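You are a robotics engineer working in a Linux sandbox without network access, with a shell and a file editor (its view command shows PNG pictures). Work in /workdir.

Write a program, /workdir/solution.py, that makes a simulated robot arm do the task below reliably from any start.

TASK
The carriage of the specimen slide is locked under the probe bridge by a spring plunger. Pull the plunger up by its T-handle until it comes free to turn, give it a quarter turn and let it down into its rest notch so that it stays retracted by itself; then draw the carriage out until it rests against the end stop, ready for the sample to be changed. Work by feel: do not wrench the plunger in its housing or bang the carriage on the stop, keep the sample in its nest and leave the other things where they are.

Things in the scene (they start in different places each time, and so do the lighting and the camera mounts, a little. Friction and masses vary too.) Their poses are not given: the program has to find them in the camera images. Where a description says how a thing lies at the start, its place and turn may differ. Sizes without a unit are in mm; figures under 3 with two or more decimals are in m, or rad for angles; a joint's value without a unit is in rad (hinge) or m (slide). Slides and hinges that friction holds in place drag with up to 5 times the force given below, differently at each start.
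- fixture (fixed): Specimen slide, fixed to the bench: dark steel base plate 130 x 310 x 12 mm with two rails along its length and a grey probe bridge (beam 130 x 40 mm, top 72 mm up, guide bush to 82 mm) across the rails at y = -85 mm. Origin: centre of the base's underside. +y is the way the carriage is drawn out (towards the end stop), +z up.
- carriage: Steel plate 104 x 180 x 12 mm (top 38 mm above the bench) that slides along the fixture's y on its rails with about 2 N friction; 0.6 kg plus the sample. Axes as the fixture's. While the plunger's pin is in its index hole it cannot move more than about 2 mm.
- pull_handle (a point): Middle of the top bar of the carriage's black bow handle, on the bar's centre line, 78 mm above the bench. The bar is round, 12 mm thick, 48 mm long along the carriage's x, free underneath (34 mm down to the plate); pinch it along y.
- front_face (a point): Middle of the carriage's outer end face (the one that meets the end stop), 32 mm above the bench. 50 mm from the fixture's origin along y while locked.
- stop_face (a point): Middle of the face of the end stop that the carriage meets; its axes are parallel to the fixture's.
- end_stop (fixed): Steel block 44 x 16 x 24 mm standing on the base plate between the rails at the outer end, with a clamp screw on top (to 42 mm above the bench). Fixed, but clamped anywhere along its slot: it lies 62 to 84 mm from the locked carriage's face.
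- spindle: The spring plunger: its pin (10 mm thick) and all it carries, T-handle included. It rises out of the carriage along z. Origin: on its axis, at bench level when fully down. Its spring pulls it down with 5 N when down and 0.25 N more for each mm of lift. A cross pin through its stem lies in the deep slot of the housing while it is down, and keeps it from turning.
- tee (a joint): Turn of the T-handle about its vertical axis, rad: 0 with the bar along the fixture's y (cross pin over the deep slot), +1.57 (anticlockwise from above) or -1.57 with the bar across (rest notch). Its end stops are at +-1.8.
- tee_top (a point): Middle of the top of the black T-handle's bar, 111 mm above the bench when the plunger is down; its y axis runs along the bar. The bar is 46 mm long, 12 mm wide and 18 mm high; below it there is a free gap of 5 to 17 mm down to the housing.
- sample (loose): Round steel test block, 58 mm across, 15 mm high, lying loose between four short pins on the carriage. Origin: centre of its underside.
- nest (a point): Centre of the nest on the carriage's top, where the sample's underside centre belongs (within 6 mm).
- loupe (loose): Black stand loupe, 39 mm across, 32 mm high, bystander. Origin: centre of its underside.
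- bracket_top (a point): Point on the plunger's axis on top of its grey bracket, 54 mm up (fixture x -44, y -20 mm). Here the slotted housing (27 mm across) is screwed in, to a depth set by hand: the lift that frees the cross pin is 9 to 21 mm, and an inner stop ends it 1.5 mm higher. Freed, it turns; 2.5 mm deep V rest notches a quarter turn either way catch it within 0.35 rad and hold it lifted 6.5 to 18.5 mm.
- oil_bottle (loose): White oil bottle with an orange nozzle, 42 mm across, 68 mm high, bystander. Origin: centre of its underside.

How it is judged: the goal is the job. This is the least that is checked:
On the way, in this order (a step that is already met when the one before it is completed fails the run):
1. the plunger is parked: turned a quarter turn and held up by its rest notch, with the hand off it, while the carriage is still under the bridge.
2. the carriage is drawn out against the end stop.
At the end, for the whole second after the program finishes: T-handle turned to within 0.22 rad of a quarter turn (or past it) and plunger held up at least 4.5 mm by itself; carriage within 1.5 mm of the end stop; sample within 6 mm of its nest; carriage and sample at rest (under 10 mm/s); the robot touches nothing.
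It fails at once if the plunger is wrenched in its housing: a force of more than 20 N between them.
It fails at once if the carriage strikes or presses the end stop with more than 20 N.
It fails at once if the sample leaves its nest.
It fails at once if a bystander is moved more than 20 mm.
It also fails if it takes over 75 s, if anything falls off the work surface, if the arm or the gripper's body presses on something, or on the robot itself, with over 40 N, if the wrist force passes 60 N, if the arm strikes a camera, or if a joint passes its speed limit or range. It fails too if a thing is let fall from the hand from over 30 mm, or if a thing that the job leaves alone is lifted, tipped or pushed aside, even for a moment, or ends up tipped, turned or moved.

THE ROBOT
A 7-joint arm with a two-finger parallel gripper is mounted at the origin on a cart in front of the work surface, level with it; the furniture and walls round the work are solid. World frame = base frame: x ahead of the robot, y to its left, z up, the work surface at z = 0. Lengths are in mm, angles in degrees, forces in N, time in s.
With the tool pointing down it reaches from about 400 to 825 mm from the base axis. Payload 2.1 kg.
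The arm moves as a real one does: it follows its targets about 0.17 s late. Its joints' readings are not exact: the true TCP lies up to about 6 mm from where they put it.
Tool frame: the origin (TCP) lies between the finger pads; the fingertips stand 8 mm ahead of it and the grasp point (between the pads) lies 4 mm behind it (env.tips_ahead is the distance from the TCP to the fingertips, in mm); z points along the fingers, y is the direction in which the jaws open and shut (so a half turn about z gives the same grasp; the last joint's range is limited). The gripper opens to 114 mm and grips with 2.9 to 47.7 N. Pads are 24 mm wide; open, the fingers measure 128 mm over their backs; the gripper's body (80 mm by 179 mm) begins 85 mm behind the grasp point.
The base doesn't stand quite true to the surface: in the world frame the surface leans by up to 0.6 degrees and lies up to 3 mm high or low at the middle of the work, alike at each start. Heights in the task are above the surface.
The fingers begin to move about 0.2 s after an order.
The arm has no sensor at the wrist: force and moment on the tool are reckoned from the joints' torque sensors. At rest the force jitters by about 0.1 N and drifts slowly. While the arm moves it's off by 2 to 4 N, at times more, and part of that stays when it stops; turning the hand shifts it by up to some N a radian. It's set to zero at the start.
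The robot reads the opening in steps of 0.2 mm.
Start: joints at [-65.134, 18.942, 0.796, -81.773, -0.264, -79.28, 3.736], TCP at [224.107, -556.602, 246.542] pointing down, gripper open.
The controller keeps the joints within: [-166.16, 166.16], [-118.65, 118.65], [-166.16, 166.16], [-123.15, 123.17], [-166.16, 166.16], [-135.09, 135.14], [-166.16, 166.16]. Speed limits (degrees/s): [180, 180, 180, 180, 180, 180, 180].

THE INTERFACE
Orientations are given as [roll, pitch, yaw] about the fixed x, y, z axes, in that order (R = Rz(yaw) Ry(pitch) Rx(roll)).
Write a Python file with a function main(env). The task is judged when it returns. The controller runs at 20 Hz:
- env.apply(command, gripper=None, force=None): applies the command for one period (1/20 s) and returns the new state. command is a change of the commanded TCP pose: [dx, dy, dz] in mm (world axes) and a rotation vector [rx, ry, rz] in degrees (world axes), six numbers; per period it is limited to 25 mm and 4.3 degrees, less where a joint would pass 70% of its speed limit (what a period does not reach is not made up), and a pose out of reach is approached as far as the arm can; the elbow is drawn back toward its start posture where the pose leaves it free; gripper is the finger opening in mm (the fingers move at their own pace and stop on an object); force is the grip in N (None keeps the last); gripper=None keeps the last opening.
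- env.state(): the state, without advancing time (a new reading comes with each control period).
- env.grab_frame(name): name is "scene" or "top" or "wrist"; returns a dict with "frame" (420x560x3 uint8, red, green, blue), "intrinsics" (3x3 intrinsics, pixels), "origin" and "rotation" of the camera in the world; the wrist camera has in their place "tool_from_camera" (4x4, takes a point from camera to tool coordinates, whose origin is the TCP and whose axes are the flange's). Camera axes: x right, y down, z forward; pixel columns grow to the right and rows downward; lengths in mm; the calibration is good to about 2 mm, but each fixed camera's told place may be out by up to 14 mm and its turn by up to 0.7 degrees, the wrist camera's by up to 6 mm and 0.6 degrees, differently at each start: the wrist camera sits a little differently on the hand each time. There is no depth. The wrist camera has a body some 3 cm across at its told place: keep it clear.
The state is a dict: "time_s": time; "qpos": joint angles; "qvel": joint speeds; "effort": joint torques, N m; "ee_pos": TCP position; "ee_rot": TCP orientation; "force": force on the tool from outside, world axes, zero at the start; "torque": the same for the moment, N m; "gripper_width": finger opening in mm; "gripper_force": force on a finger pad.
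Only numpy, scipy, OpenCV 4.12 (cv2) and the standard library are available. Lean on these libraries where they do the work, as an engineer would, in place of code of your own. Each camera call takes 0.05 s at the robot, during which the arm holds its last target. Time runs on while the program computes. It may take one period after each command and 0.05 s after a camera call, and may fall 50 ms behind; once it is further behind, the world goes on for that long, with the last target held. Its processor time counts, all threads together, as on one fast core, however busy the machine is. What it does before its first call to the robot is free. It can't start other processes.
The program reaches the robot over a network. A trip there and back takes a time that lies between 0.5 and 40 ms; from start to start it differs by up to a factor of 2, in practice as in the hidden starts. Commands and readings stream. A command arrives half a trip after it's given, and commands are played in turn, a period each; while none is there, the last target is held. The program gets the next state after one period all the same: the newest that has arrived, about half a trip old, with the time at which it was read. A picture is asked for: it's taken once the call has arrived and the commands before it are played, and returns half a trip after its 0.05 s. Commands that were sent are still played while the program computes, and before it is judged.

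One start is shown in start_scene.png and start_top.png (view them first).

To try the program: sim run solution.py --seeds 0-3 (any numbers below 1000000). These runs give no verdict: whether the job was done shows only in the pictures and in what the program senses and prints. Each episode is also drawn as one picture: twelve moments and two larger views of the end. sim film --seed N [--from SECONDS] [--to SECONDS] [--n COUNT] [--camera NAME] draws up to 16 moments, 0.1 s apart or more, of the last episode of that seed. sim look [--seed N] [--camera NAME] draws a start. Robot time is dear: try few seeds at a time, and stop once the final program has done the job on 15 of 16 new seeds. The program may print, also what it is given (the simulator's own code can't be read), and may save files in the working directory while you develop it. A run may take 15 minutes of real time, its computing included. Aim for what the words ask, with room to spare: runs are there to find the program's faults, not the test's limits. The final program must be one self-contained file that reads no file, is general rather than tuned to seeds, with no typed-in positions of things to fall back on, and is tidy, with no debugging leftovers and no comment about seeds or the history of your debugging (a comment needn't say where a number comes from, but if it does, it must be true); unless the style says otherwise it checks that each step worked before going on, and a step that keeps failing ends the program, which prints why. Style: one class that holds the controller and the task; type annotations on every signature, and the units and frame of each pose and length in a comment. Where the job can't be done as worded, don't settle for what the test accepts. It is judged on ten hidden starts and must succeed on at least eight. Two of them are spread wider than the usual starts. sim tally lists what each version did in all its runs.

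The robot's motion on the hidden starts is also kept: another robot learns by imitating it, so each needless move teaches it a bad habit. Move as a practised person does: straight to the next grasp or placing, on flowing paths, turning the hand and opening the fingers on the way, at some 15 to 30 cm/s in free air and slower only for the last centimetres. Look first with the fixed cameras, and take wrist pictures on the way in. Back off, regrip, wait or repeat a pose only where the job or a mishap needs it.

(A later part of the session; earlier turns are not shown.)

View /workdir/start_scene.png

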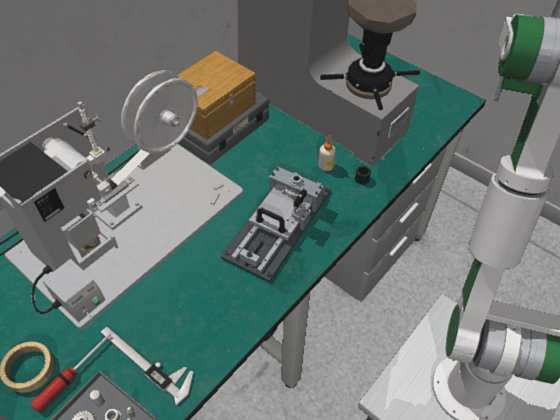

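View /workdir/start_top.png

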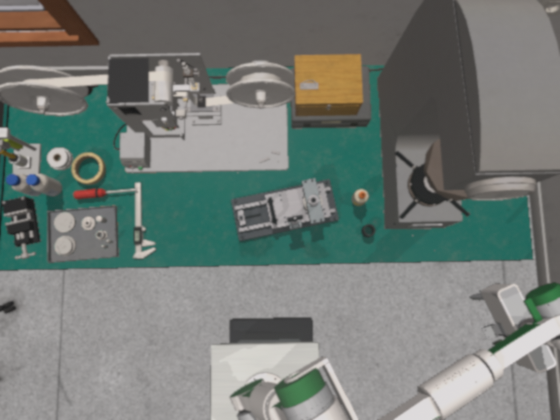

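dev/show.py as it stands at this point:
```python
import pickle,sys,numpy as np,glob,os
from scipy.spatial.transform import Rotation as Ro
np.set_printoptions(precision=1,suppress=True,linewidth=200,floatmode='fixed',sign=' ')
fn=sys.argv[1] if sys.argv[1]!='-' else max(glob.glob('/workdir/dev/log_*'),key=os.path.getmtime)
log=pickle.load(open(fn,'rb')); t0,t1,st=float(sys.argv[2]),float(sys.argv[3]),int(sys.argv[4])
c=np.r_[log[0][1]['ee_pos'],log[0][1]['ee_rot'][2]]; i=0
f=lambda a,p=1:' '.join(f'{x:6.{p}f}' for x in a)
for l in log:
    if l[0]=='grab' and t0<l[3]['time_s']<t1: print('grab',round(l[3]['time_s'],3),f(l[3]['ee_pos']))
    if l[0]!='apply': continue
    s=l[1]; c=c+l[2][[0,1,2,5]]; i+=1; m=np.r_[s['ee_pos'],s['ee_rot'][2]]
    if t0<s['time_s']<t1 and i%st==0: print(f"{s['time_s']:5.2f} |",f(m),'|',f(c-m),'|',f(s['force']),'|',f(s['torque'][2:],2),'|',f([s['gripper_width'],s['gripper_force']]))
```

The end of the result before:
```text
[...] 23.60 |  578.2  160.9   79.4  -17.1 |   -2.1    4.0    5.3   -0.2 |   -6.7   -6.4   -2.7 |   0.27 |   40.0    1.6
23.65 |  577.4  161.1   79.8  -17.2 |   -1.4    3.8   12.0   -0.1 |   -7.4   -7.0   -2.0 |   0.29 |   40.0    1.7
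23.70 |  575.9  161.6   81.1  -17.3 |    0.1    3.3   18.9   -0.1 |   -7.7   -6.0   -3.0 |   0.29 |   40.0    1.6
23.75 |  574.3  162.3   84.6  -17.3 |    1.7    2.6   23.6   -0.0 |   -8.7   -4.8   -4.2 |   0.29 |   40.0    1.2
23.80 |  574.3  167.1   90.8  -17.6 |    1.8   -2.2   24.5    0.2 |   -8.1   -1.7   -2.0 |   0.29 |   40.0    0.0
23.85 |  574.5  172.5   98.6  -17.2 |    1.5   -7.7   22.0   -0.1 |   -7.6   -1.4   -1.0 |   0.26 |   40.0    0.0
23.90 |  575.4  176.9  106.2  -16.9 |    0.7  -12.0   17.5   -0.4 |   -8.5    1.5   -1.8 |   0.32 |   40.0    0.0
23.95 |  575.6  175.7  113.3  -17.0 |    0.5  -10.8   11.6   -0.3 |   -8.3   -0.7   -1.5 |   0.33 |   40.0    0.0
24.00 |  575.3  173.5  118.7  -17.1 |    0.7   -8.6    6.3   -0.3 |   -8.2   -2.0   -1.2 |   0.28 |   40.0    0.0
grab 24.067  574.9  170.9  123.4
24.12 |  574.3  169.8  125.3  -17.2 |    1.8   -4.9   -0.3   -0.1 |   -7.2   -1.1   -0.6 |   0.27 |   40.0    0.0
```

```bash
cd /workdir; python3 dev/show.py - 8.7 17.7 1
```

View /workdir/pics/film_15_0.png

```text
 8.71 |  485.2   30.1  116.3 -107.5 |    2.1   -0.1   -1.2    0.0 |    8.4   -2.6  -27.5 |   0.02 |   11.8   20.0
 8.76 |  485.1   30.1  116.3 -107.5 |    2.2   -0.1   -1.2    0.0 |    8.7   -2.3  -27.6 |   0.03 |   11.8   20.0
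 8.81 |  485.1   30.1  116.3 -107.5 |    2.2   -0.1   -1.2    0.0 |    8.7   -2.5  -27.9 |   0.03 |   11.8   20.0
 8.86 |  485.1   30.2  116.3 -107.5 |    2.3   -0.1   -1.2    0.0 |    8.7   -2.5  -28.4 |   0.03 |   11.8   20.0
 8.91 |  485.1   30.1  116.3 -107.5 |    2.3   -0.0   -1.2    0.0 |    9.0   -2.5  -28.8 |   0.03 |   11.8   20.0
 8.96 |  485.0   30.1  116.3 -107.5 |    2.3   -0.1   -1.2    0.1 |    9.0   -2.5  -28.9 |   0.02 |   11.8   20.0
 9.01 |  485.0   30.1  116.3 -107.5 |    2.3   -0.1   -1.2    0.2 |    9.0   -2.6  -29.4 |   0.01 |   11.8   20.0
 9.06 |  485.0   30.1  116.4 -107.5 |    2.4   -0.0   -1.2    0.5 |    8.9   -2.6  -29.6 |   0.00 |   11.8   20.0
 9.11 |  484.9   30.2  116.4 -107.4 |    2.4   -0.1   -1.2    1.1 |    9.0   -2.9  -29.9 |  -0.00 |   11.8   20.0
 9.16 |  484.9   30.2  116.4 -107.2 |    2.4   -0.1   -1.2    1.9 |    9.4   -2.4  -30.0 |   0.02 |   11.8   20.0
 9.21 |  484.9   30.2  116.4 -106.9 |    2.4   -0.1   -1.2    2.9 |    9.1   -2.9  -29.8 |  -0.01 |   11.8   20.0
 9.26 |  484.9   30.2  116.4 -106.2 |    2.4   -0.1   -1.2    4.1 |    8.8   -2.6  -29.2 |  -0.01 |   11.8   20.0
 9.31 |  484.8   30.1  116.4 -105.3 |    2.5   -0.1   -1.2    5.4 |    9.0   -2.7  -29.6 |  -0.01 |   11.8   20.0
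 9.36 |  484.9   30.1  116.4 -104.1 |    2.5   -0.1   -1.2    6.8 |    9.9   -1.2  -29.9 |   0.06 |   11.8   20.0
 9.41 |  484.9   30.2  116.3 -102.4 |    2.5   -0.1   -1.2    8.0 |    7.5   -2.1  -29.2 |  -0.03 |   11.8   20.0
 9.46 |  484.9   30.2  116.3 -100.4 |    2.4   -0.1   -1.2    9.1 |    7.1   -2.4  -27.7 |  -0.05 |   11.8   20.0
 9.51 |  484.9   30.2  116.3  -98.1 |    2.4   -0.1   -1.2   10.0 |    7.3   -1.8  -27.6 |  -0.01 |   11.8   20.0
 9.56 |  484.9   30.2  116.3  -95.5 |    2.4   -0.1   -1.1   10.6 |    5.3   -1.6  -25.4 |  -0.04 |   11.8   20.0
 9.61 |  484.9   30.2  116.3  -92.6 |    2.4   -0.1   -1.1   10.9 |    4.5   -1.8  -24.2 |  -0.06 |   11.8   20.0
 9.66 |  484.9   30.2  116.3  -89.7 |    2.4   -0.1   -1.1   11.2 |    3.5   -2.3  -25.3 |  -0.09 |   11.8   20.0
 9.71 |  484.9   30.2  116.3  -86.6 |    2.4   -0.1   -1.2   11.3 |    2.6   -1.4  -27.2 |  -0.06 |   11.8   20.0
 9.76 |  484.9   30.2  116.3  -83.5 |    2.4   -0.1   -1.2   11.4 |    2.1   -1.1  -27.7 |  -0.04 |   11.8   20.0
 9.81 |  484.8   30.2  116.3  -80.3 |    2.5   -0.1   -1.2   11.5 |    2.1   -1.0  -26.7 |  -0.05 |   11.8   20.0
 9.86 |  484.7   30.2  116.3  -77.1 |    2.6   -0.1   -1.2   11.5 |    0.5    0.2  -27.0 |  -0.00 |   11.8   20.0
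 9.91 |  484.6   30.1  116.3  -73.9 |    2.7   -0.0   -1.2   11.5 |    0.4   -0.3  -26.1 |  -0.03 |   11.8   20.0
 9.96 |  484.5   30.1  116.3  -70.7 |    2.8    0.0   -1.2   11.5 |   -0.4   -1.3  -27.1 |  -0.08 |   11.8   20.0
10.01 |  484.4   30.1  116.3  -67.5 |    2.9    0.0   -1.2   11.5 |   -1.6   -0.0  -28.2 |  -0.01 |   11.8   20.0
10.06 |  484.3   30.0  116.3  -64.3 |    3.0    0.1   -1.2   11.5 |   -0.3    1.4  -26.9 |   0.04 |   11.8   20.0
10.11 |  484.2   29.9  116.3  -61.1 |    3.1    0.2   -1.2   11.5 |   -1.7    1.2  -26.0 |   0.06 |   11.8   20.0
10.16 |  484.2   29.9  116.3  -57.9 |    3.1    0.2   -1.2   11.5 |   -1.5    0.6  -27.1 |   0.03 |   11.8   20.0
10.21 |  484.1   29.8  116.3  -54.7 |    3.2    0.3   -1.2   11.5 |   -3.0   -0.1  -28.0 |   0.02 |   11.8   20.0
10.26 |  484.0   29.8  116.3  -51.5 |    3.3    0.3   -1.2   11.5 |   -3.2   -0.5  -27.3 |   0.02 |   11.8   20.0
10.31 |  483.9   29.7  116.3  -48.3 |    3.4    0.4   -1.2   11.5 |   -3.3   -0.3  -26.8 |   0.05 |   11.8   20.0
10.36 |  483.9   29.6  116.3  -45.0 |    3.4    0.5   -1.2   11.5 |   -4.2   -0.8  -26.3 |   0.07 |   11.8   20.0
10.41 |  483.8   29.5  116.3  -41.8 |    3.5    0.6   -1.2   11.4 |   -4.4    0.4  -27.3 |   0.11 |   11.8   20.0
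10.46 |  483.7   29.5  116.3  -38.6 |    3.6    0.6   -1.2   11.1 |   -4.5    0.5  -28.1 |   0.14 |   11.8   20.0
10.51 |  483.7   29.4  116.3  -35.5 |    3.6    0.7   -1.2   10.6 |   -5.8    0.1  -27.0 |   0.18 |   11.8   20.0
10.56 |  483.6   29.3  116.3  -32.5 |    3.7    0.8   -1.2    9.8 |   -5.9   -0.5  -26.9 |   0.16 |   11.8   20.0
10.61 |  483.6   29.2  116.3  -29.6 |    3.7    0.9   -1.2    8.7 |   -5.5   -1.2  -26.9 |   0.15 |   11.8   20.0
10.66 |  483.6   29.1  116.3  -27.1 |    3.7    1.0   -1.2    7.5 |   -5.4   -2.2  -27.1 |   0.14 |   11.8   20.0
10.71 |  483.5   29.1  116.3  -24.8 |    3.8    1.0   -1.2    6.3 |   -7.0   -1.5  -26.5 |   0.21 |   11.8   20.0
10.76 |  483.5   29.0  116.3  -22.8 |    3.8    1.1   -1.2    5.0 |   -8.1   -1.6  -26.6 |   0.27 |   11.8   20.0
10.81 |  483.5   29.0  116.3  -21.3 |    3.8    1.1   -1.2    3.7 |   -7.6   -1.7  -26.6 |   0.25 |   11.8   20.0
10.86 |  483.5   28.9  116.3  -20.1 |    3.8    1.2   -1.2    2.6 |   -7.7   -1.4  -26.5 |   0.28 |   11.8   20.0
10.91 |  483.5   28.9  116.3  -19.2 |    3.8    1.2   -1.2    1.8 |   -7.3   -1.6  -27.2 |   0.26 |   11.8   20.0
10.96 |  483.5   28.9  116.3  -18.6 |    3.8    1.2   -1.2    1.2 |   -7.4   -1.5  -28.2 |   0.27 |   11.8   20.0
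11.01 |  483.5   28.8  116.3  -18.2 |    3.9    1.2   -1.2    0.8 |   -7.3   -1.5  -28.6 |   0.25 |   11.8   20.0
11.06 |  483.4   28.8  116.3  -18.0 |    3.9    1.3   -1.2    0.5 |   -7.3   -2.0  -28.6 |   0.25 |   11.8   20.0
11.11 |  483.4   28.8  116.3  -17.8 |    3.9    1.3   -1.2    0.4 |   -7.9   -1.9  -29.1 |   0.26 |   11.8   20.0
11.16 |  483.4   28.8  116.4  -17.7 |    3.9    1.3   -1.2    0.3 |   -8.1   -1.9  -28.9 |   0.27 |   11.8   20.0
11.21 |  483.4   28.9  116.4  -17.7 |    3.9    1.2   -1.2    0.3 |   -7.7   -1.9  -29.7 |   0.27 |   11.8   20.0
11.26 |  483.3   28.9  116.4  -17.7 |    4.0    1.2   -1.2    0.3 |   -8.2   -2.3  -29.8 |   0.27 |   11.8   20.0
11.31 |  483.3   28.9  116.4  -17.7 |    4.0    1.2   -1.2    0.2 |   -8.1   -2.1  -30.4 |   0.27 |   11.8   20.0
11.36 |  483.3   28.9  116.4  -17.6 |    4.0    1.2   -1.2    0.2 |   -8.3   -1.9  -30.7 |   0.29 |   11.8   20.0
11.41 |  483.3   28.9  116.4  -17.6 |    4.0    1.2   -1.2    0.2 |   -8.1   -2.1  -30.6 |   0.28 |   11.8   20.0
11.46 |  483.2   28.9  116.4  -17.6 |    4.1    1.2   -1.6    0.2 |   -7.6   -2.1  -31.1 |   0.28 |   11.8   20.0
11.51 |  483.2   28.9  116.4  -17.6 |    4.1    1.2   -2.0    0.2 |   -7.5   -2.0  -31.9 |   0.29 |   11.8   20.0
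11.56 |  483.1   28.9  116.4  -17.6 |    4.2    1.2   -2.4    0.2 |   -7.2   -2.0  -32.1 |   0.29 |   11.8   20.0
11.61 |  483.1   28.9  116.4  -17.6 |    4.2    1.2   -2.8    0.2 |   -7.4   -1.8  -30.9 |   0.29 |   11.8   20.0
11.66 |  483.1   28.9  116.4  -17.6 |    4.2    1.2   -3.2    0.2 |   -7.5   -1.8  -28.9 |   0.28 |   11.8   20.0
11.71 |  483.1   28.9  116.3  -17.6 |    4.2    1.2   -3.6    0.2 |   -7.6   -1.7  -27.1 |   0.27 |   11.8   20.0
11.76 |  483.2   28.9  116.3  -17.6 |    4.2    1.2   -3.9    0.2 |   -7.9   -1.7  -25.2 |   0.27 |   11.8   20.0
11.81 |  483.1   28.8  116.3  -17.6 |    4.2    1.3   -4.3    0.2 |   -7.6   -1.5  -23.1 |   0.27 |   11.8   20.0
11.86 |  483.1   28.9  116.2  -17.6 |    4.2    1.2   -4.7    0.1 |   -7.6   -1.4  -21.4 |   0.26 |   11.8   20.0
11.91 |  483.2   28.9  116.2  -17.5 |    4.2    1.2   -5.1    0.1 |   -7.5   -1.7  -20.2 |   0.25 |   11.8   20.0
11.96 |  483.3   28.9  116.2  -17.5 |    4.0    1.2   -5.4    0.1 |   -8.5   -1.7  -17.3 |   0.26 |   11.8   20.0
12.01 |  483.6   29.0  116.1  -17.5 |    3.7    1.1   -5.8    0.1 |  -10.1   -2.3  -14.4 |   0.25 |   11.8   20.0
12.06 |  484.0   29.0  116.1  -17.5 |    3.3    1.1   -6.2    0.1 |  -11.3   -1.9  -11.3 |   0.26 |   11.8   20.0
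12.11 |  484.4   29.0  116.0  -17.5 |    2.9    1.1   -6.4    0.1 |  -12.1   -2.1   -9.0 |   0.25 |   11.8   20.0
12.16 |  484.6   29.0  115.4  -17.5 |    2.7    1.1   -6.3    0.1 |  -12.9   -2.2   -9.2 |   0.24 |   11.8   20.0
12.21 |  484.8   29.0  114.9  -17.5 |    2.5    1.1   -6.1    0.1 |  -13.6   -2.3   -9.0 |   0.27 |   11.8   20.0
12.26 |  484.8   29.0  114.4  -17.5 |    2.5    1.1   -6.1    0.1 |  -14.0   -1.8   -8.6 |   0.30 |   11.8   20.0
12.31 |  484.9   29.0  114.0  -17.5 |    2.5    1.1   -6.1    0.1 |  -14.3   -1.7   -8.3 |   0.30 |   11.8   20.0
12.36 |  484.9   29.0  113.7  -17.5 |    2.4    1.1   -6.1    0.1 |  -14.4   -1.7   -7.9 |   0.31 |   11.8   20.0
12.41 |  484.9   29.0  113.3  -17.5 |    2.4    1.1   -6.2    0.1 |  -15.0   -1.8   -8.0 |   0.31 |   11.8   20.0
12.46 |  484.9   29.0  113.0  -17.5 |    2.4    1.1   -6.2    0.1 |  -14.8   -1.8   -7.9 |   0.30 |   11.8   20.0
12.51 |  485.0   29.0  112.7  -17.5 |    2.4    1.1   -6.3    0.1 |  -14.0   -1.7   -7.5 |   0.27 |   11.8   20.0
12.56 |  485.0   29.0  112.3  -17.5 |    2.3    1.1   -6.4    0.1 |  -14.5   -1.8   -7.2 |   0.28 |   11.8   20.0
12.61 |  485.0   28.9  112.2  -17.5 |    2.3    1.2   -6.6    0.1 |  -14.5   -1.8   -5.3 |   0.27 |   11.8   20.0
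12.66 |  485.1   28.8  112.1  -17.6 |    2.2    1.3   -6.9    0.1 |  -14.5   -1.4   -3.3 |   0.29 |   11.8   20.0
12.71 |  485.1   28.7  112.0  -17.6 |    2.2    1.4   -7.3    0.1 |  -15.0   -1.4   -2.0 |   0.29 |   11.8   20.0
12.76 |  485.2   28.6  112.0  -17.5 |    2.1    1.5   -7.2    0.1 |  -15.3   -1.4   -0.3 |   0.29 |   11.8   20.0
12.81 |  485.3   28.6  111.9  -17.5 |    2.1    1.5   -7.2    0.1 |  -15.2   -0.7    1.0 |   0.28 |   11.8   20.0
12.86 |  485.3   28.5  111.9  -17.5 |    2.0    1.6   -7.1    0.1 |  -15.5   -1.3    1.7 |   0.27 |   11.8   20.0
12.91 |  485.3   28.5  111.9  -17.5 |    2.0    1.6   -7.1    0.1 |  -15.6   -1.4    2.7 |   0.27 |   11.8   20.0
12.96 |  485.3   28.5  111.9  -17.5 |    2.0    1.6   -7.1    0.1 |  -15.4   -1.4    2.9 |   0.26 |   11.8   20.0
13.01 |  485.3   28.5  111.9  -17.5 |    2.0    1.6   -7.1    0.1 |  -15.4   -1.5    3.0 |   0.27 |   11.8   20.0
13.06 |  485.3   28.5  111.9  -17.5 |    2.0    1.6   -7.1    0.1 |  -15.5   -1.5    2.8 |   0.27 |   11.8   20.0
13.11 |  485.3   28.5  111.9  -17.5 |    2.1    1.6   -7.1    0.1 |  -15.5   -1.4    2.9 |   0.26 |   11.8   20.0
13.16 |  485.3   28.5  111.9  -17.5 |    2.0    1.6   -7.1    0.1 |  -15.6   -1.5    3.0 |   0.26 |   11.8   20.0
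13.21 |  485.3   28.5  111.9  -17.5 |    2.0    1.6   -7.1    0.1 |  -15.5   -1.5    3.0 |   0.27 |   11.8   20.0
13.26 |  489.2   28.0  112.1  -17.5 |   -1.9    2.1   -7.4    0.1 |   -9.3   -3.6   -2.5 |   0.30 |   13.5    0.9
13.31 |  493.5   28.2  113.5  -17.6 |   -6.2    1.9   -8.8    0.1 |   -9.0   -3.1   -0.3 |   0.32 |   18.4    0.0
13.36 |  495.3   29.4  113.5  -17.3 |   -7.9    0.7   -8.8   -0.1 |   -8.9   -2.5    0.6 |   0.32 |   24.5    0.0
13.41 |  493.3   31.6  112.9  -17.2 |   -5.9   -1.5   -8.1   -0.3 |   -9.3   -0.8   -0.0 |   0.35 |   31.0    0.0
13.46 |  491.4   33.3  112.4  -17.0 |   -4.1   -3.2   -7.6   -0.4 |  -10.2   -0.5   -0.2 |   0.33 |   36.5    0.0
13.51 |  491.8   33.1  112.0  -17.0 |   -4.5   -3.0   -7.2   -0.4 |   -8.7   -1.1    0.0 |   0.34 |   38.8    0.0
13.56 |  491.9   32.4  111.3  -17.1 |   -4.5   -2.3   -6.6   -0.3 |   -8.5   -1.3   -0.3 |   0.33 |   39.6    0.0
13.61 |  491.1   31.7  110.5  -17.2 |   -3.8   -1.6   -5.8   -0.2 |   -7.6   -1.5    0.0 |   0.27 |   39.8    0.0
13.66 |  489.9   31.1  109.8  -17.3 |   -2.6   -1.0   -4.9   -0.1 |   -7.7   -2.3   -0.7 |   0.25 |   40.0    0.0
13.71 |  488.6   30.5  109.2  -17.4 |   -1.3   -0.4   -3.7   -0.1 |   -7.1   -2.0   -0.6 |   0.24 |   40.0    0.0
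13.76 |  487.3   29.9  108.8  -17.4 |   -0.0    0.2   -1.8    0.0 |   -6.7   -1.5   -1.0 |   0.22 |   40.0    0.0
13.81 |  487.0   29.5  108.6  -17.5 |    0.3    0.6    1.0    0.1 |   -6.9   -1.2   -0.4 |   0.24 |   40.0    0.0
13.86 |  486.7   29.1  108.7  -17.5 |    0.6    0.9    4.5    0.1 |   -7.0   -1.2   -0.1 |   0.25 |   40.0    0.0
13.91 |  486.1   29.0  108.7  -17.6 |    1.2    1.1    8.5    0.1 |   -7.3   -0.8    0.1 |   0.27 |   40.0    0.0
13.96 |  485.3   29.2  109.5  -17.5 |    2.0    0.9   11.8    0.1 |   -8.7   -0.7   -0.5 |   0.33 |   40.0    0.0
14.01 |  484.5   29.2  112.1  -17.5 |    2.8    0.9   12.8    0.1 |   -7.3   -1.0   -1.4 |   0.26 |   40.0    0.0
14.06 |  484.1   29.3  115.8  -17.5 |    3.2    0.8   11.7    0.1 |   -8.4   -0.5   -1.3 |   0.32 |   40.0    0.0
14.11 |  484.3   29.4  119.9  -17.5 |    3.0    0.7    9.2    0.1 |   -8.4   -1.4   -0.8 |   0.29 |   40.0    0.0
14.16 |  484.9   29.6  123.6  -17.5 |    2.4    0.5    6.1    0.1 |   -8.0   -1.5   -0.9 |   0.29 |   40.0    0.0
14.21 |  485.5   29.7  126.6  -17.5 |    1.8    0.4    3.1    0.1 |   -8.1   -1.6   -1.0 |   0.29 |   40.0    0.0
grab 14.275  486.0   29.9  129.4
14.32 |  486.1   30.0  130.6  -17.5 |    1.2    0.1   -0.8    0.1 |   -8.2   -1.7   -1.3 |   0.30 |   40.0    0.0
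14.38 |  486.1   30.0  131.2  -17.5 |    1.4    0.1   -1.5    0.1 |   -8.2   -1.8   -1.1 |   0.29 |   40.0    0.0
14.43 |  486.0   30.0  131.6  -17.5 |    2.3    0.8   -1.9    0.1 |   -8.1   -2.2   -1.2 |   0.28 |   40.0    0.0
14.47 |  486.1   30.1  131.9  -17.5 |    4.6    2.4   -2.1    0.1 |   -8.0   -2.4   -1.3 |   0.26 |   40.0    0.0
14.53 |  486.3   30.3  132.4  -17.5 |    8.6    5.1   -2.7    0.0 |   -8.3   -2.3   -1.0 |   0.27 |   40.0    0.0
14.57 |  486.9   31.0  133.4  -17.5 |   14.1    8.7   -3.6    0.1 |   -9.4   -2.5   -0.8 |   0.29 |   40.0    0.0
14.62 |  489.9   32.2  133.9  -17.5 |   18.7   12.7   -4.2    0.1 |   -8.8   -2.6   -1.3 |   0.28 |   40.0    0.0
14.68 |  493.9   34.2  134.1  -17.6 |   23.1   16.6   -4.3    0.2 |   -8.3   -1.3   -1.4 |   0.29 |   40.0    0.0
14.72 |  499.3   37.4  134.0  -17.7 |   26.0   19.2   -4.3    0.3 |   -9.4   -2.7   -0.5 |   0.29 |   40.0    0.0
14.78 |  505.9   41.9  133.9  -17.7 |   27.0   20.0   -4.1    0.3 |   -8.0   -1.8   -0.4 |   0.29 |   40.0    0.0
14.82 |  513.2   47.7  133.7  -17.6 |   25.8   18.3   -4.0    0.2 |   -8.5   -2.1   -0.4 |   0.28 |   40.0    0.0
14.88 |  520.6   53.7  133.6  -17.5 |   22.6   15.4   -3.9    0.1 |   -7.7   -2.8   -0.6 |   0.24 |   40.0    0.0
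14.93 |  528.1   59.3  133.5  -17.4 |   17.4   11.4   -4.2    0.0 |   -8.4   -2.0   -1.2 |   0.30 |   40.0    0.0
14.97 |  535.4   64.6  133.4  -17.3 |   11.0    6.7   -5.2   -0.1 |   -7.4   -1.1   -0.9 |   0.31 |   40.0    0.0
15.03 |  539.3   67.9  133.1  -17.2 |    7.3    3.5   -6.9   -0.1 |   -8.5   -1.5   -0.2 |   0.31 |   40.0    0.0
15.07 |  542.1   69.7  132.3  -17.3 |    4.5    1.8   -9.1   -0.1 |   -8.6   -2.7    0.6 |   0.29 |   40.0    0.0
15.12 |  543.7   70.7  131.0  -17.3 |    2.9    0.7  -11.9   -0.0 |   -9.3   -1.7    0.6 |   0.34 |   40.0    0.0
15.18 |  544.4   71.1  129.0  -17.3 |    2.2    0.3  -14.9   -0.0 |   -8.9   -2.3    0.7 |   0.30 |   40.0    0.0
15.22 |  545.1   71.4  126.6  -17.3 |    1.5    0.0  -18.2   -0.0 |   -8.4   -2.1    1.0 |   0.27 |   40.0    0.0
15.28 |  546.1   71.7  123.9  -17.3 |    0.5   -0.3  -21.5   -0.0 |   -8.0   -2.2    0.7 |   0.27 |   40.0    0.0
15.32 |  547.4   72.2  119.7  -17.3 |   -0.8   -0.8  -23.4   -0.0 |   -8.3   -1.5    0.6 |   0.30 |   40.0    0.0
15.38 |  548.3   72.6  114.4  -17.3 |   -1.7   -1.2  -23.7   -0.0 |   -7.5   -2.5   -0.3 |   0.26 |   40.0    0.0
15.43 |  547.7   72.7  108.6  -17.3 |   -1.1   -1.2  -22.9   -0.1 |   -7.0   -1.8    0.3 |   0.24 |   40.0    0.0
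15.47 |  547.1   72.5  102.7  -17.3 |   -0.5   -1.1  -21.0   -0.0 |   -8.9   -1.9    0.3 |   0.31 |   40.0    0.0
15.53 |  546.6   72.3   97.0  -17.3 |   -0.0   -0.9  -18.4   -0.0 |   -7.7   -2.5   -0.7 |   0.25 |   40.0    0.0
15.57 |  546.3   72.0   91.9  -17.4 |    0.3   -0.6  -15.3    0.0 |   -7.1   -2.6    0.2 |   0.22 |   40.0    0.0
15.62 |  546.0   71.8   87.6  -17.4 |    0.6   -0.4  -12.1    0.0 |   -6.3   -1.2   -0.0 |   0.23 |   40.0    0.0
15.68 |  545.9   71.5   84.2  -17.4 |    0.7   -0.1   -9.1    0.1 |   -6.7   -1.1   -0.3 |   0.26 |   40.0    0.0
15.72 |  545.8   71.2   81.8  -17.4 |    0.8    0.2   -6.7    0.1 |   -6.4   -0.8    0.2 |   0.24 |   40.0    0.0
15.78 |  545.8   71.0   80.1  -17.4 |    0.8    0.4   -5.1    0.1 |   -7.5   -0.7   -0.6 |   0.28 |   40.0    0.0
15.82 |  545.8   70.7   79.1  -17.5 |    0.8    0.7   -4.1    0.1 |   -8.2   -1.1   -0.5 |   0.31 |   40.0    0.0
15.88 |  545.8   70.4   78.6  -17.5 |    0.8    1.0   -3.5    0.2 |   -8.4   -0.8    0.2 |   0.32 |   40.0    0.0
15.93 |  545.9   70.2   78.3  -17.5 |    0.7    1.2   -3.2    0.2 |   -8.4   -0.2   -0.3 |   0.33 |   40.0    0.0
15.97 |  545.9   70.0   78.1  -17.5 |    0.7    1.4   -3.1    0.2 |   -8.3   -0.3   -0.0 |   0.33 |   40.0    0.0
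16.02 |  545.9   70.3   78.0  -17.5 |    0.7    1.1   -3.0    0.2 |   -8.0   -0.8    0.2 |   0.31 |   40.0    0.0
grab 16.1  545.8   70.7   77.9
16.15 |  545.7   70.9   77.9  -17.4 |    0.9    0.5   -2.8    0.1 |   -8.4   -0.8   -0.2 |   0.32 |   40.0    0.0
16.20 |  545.7   71.1   77.9  -17.4 |    0.9    0.3   -2.8    0.1 |   -8.1   -1.0   -0.2 |   0.29 |   40.0    0.0
16.25 |  545.6   71.2   77.8  -17.4 |    1.0    0.2   -2.7    0.1 |   -8.2   -1.0    0.2 |   0.30 |   40.0    0.0
16.30 |  545.6   71.3   77.8  -17.4 |    1.0    0.1   -2.7    0.1 |   -8.2   -1.1   -0.0 |   0.31 |   40.0    0.0
16.35 |  545.5   71.3   77.7  -17.4 |    1.1    0.1   -2.7    0.1 |   -8.6   -1.0    0.4 |   0.32 |   40.0    0.0
16.40 |  545.5   71.4   77.7  -17.4 |    1.1    0.0   -2.6    0.0 |   -8.7   -1.2    0.1 |   0.32 |   38.6    0.0
16.45 |  545.4   71.4   77.7  -17.4 |    1.2    0.0   -2.6    0.0 |   -8.3   -1.0   -0.0 |   0.31 |   33.7    0.0
16.50 |  545.4   71.4   77.6  -17.4 |    1.2    0.0   -2.6    0.0 |   -8.1   -0.9   -0.1 |   0.30 |   27.5    0.0
16.55 |  545.3   71.4   77.6  -17.4 |    1.3    0.0   -2.5    0.0 |   -8.2   -0.7    0.1 |   0.31 |   21.0    0.0
16.60 |  545.3   71.4   77.5  -17.4 |    1.3    0.0   -2.5    0.0 |   -8.1   -1.0    0.2 |   0.30 |   14.3    0.0
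16.65 |  545.2   71.2   77.5  -17.4 |    1.4    0.2   -2.5    0.1 |   -8.5   -0.6    0.0 |   0.33 |   11.6   20.0
16.70 |  545.2   71.2   77.5  -17.4 |    1.4    0.2   -2.5    0.1 |   -8.5   -0.8    0.1 |   0.33 |   11.6   20.0
16.75 |  545.2   71.2   77.5  -17.4 |    1.4    0.2   -2.5    0.1 |   -8.6   -0.6    0.2 |   0.33 |   11.6   20.0
16.80 |  545.2   71.2   77.5  -17.4 |    1.4    0.2   -2.5    0.1 |   -8.4   -0.8    0.5 |   0.32 |   11.6   20.0
16.85 |  545.2   71.2   77.5  -17.4 |    1.4    0.2   -2.5    0.1 |   -8.5   -0.6    0.6 |   0.33 |   11.6   20.0
16.90 |  545.2   71.2   77.5  -17.4 |    1.4    0.2   -2.5    0.1 |   -8.3   -0.7    0.8 |   0.32 |   11.6   20.0
16.95 |  545.2   71.2   77.5  -17.4 |    1.4    0.2   -2.5    0.1 |   -8.4   -0.9    0.9 |   0.32 |   11.6   20.0
17.00 |  545.2   71.2   77.5  -17.4 |    1.4    0.2   -2.5    0.1 |   -8.4   -0.9    1.2 |   0.32 |   11.6   20.0
17.05 |  545.2   71.2   77.5  -17.4 |    1.4    0.2   -2.5    0.1 |   -8.4   -0.9    1.4 |   0.32 |   11.6   20.0
17.10 |  545.2   71.2   77.5  -17.4 |    1.4    0.2   -2.5    0.1 |   -8.3   -0.7    1.6 |   0.32 |   11.6   20.0
17.15 |  545.2   71.2   77.5  -17.4 |    1.4    0.2   -2.4    0.1 |   -8.6   -1.1    1.7 |   0.32 |   11.6   20.0
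17.20 |  545.2   71.2   77.5  -17.4 |    1.4    0.2   -2.5    0.1 |   -8.3   -1.0    2.1 |   0.32 |   11.6   20.0
17.25 |  545.2   71.2   77.5  -17.4 |    1.4    0.4   -2.5    0.1 |   -8.6   -0.7    2.2 |   0.32 |   11.6   20.0
17.30 |  545.2   71.2   77.5  -17.4 |    1.6    0.8   -2.4    0.1 |   -8.3   -1.0    2.5 |   0.31 |   11.6   20.0
17.35 |  545.2   71.2   77.5  -17.4 |    1.8    1.6   -2.4    0.1 |   -8.2   -1.1    2.5 |   0.32 |   11.6   20.0
17.40 |  545.2   71.2   77.5  -17.4 |    2.2    2.9   -2.5    0.1 |   -8.6   -1.6    2.5 |   0.31 |   11.6   20.0
17.45 |  545.2   71.2   77.5  -17.4 |    2.8    4.7   -2.4    0.1 |   -8.6   -2.3    2.3 |   0.31 |   11.6   20.0
17.50 |  545.2   71.2   77.5  -17.4 |    3.5    7.0   -2.5    0.1 |   -8.6   -2.9    1.5 |   0.30 |   11.6   20.0
17.55 |  545.2   71.2   77.5  -17.4 |    4.4    9.9   -2.5    0.0 |   -8.5   -2.9    0.6 |   0.27 |   11.6   20.0
17.60 |  545.3   71.5   77.5  -17.4 |    5.4   12.9   -2.5    0.1 |   -8.8   -3.7   -0.3 |   0.30 |   11.6   20.0
17.65 |  545.5   72.1   77.5  -17.4 |    6.3   16.0   -2.5    0.1 |  -10.1   -3.9   -0.1 |   0.30 |   11.6   20.0
```

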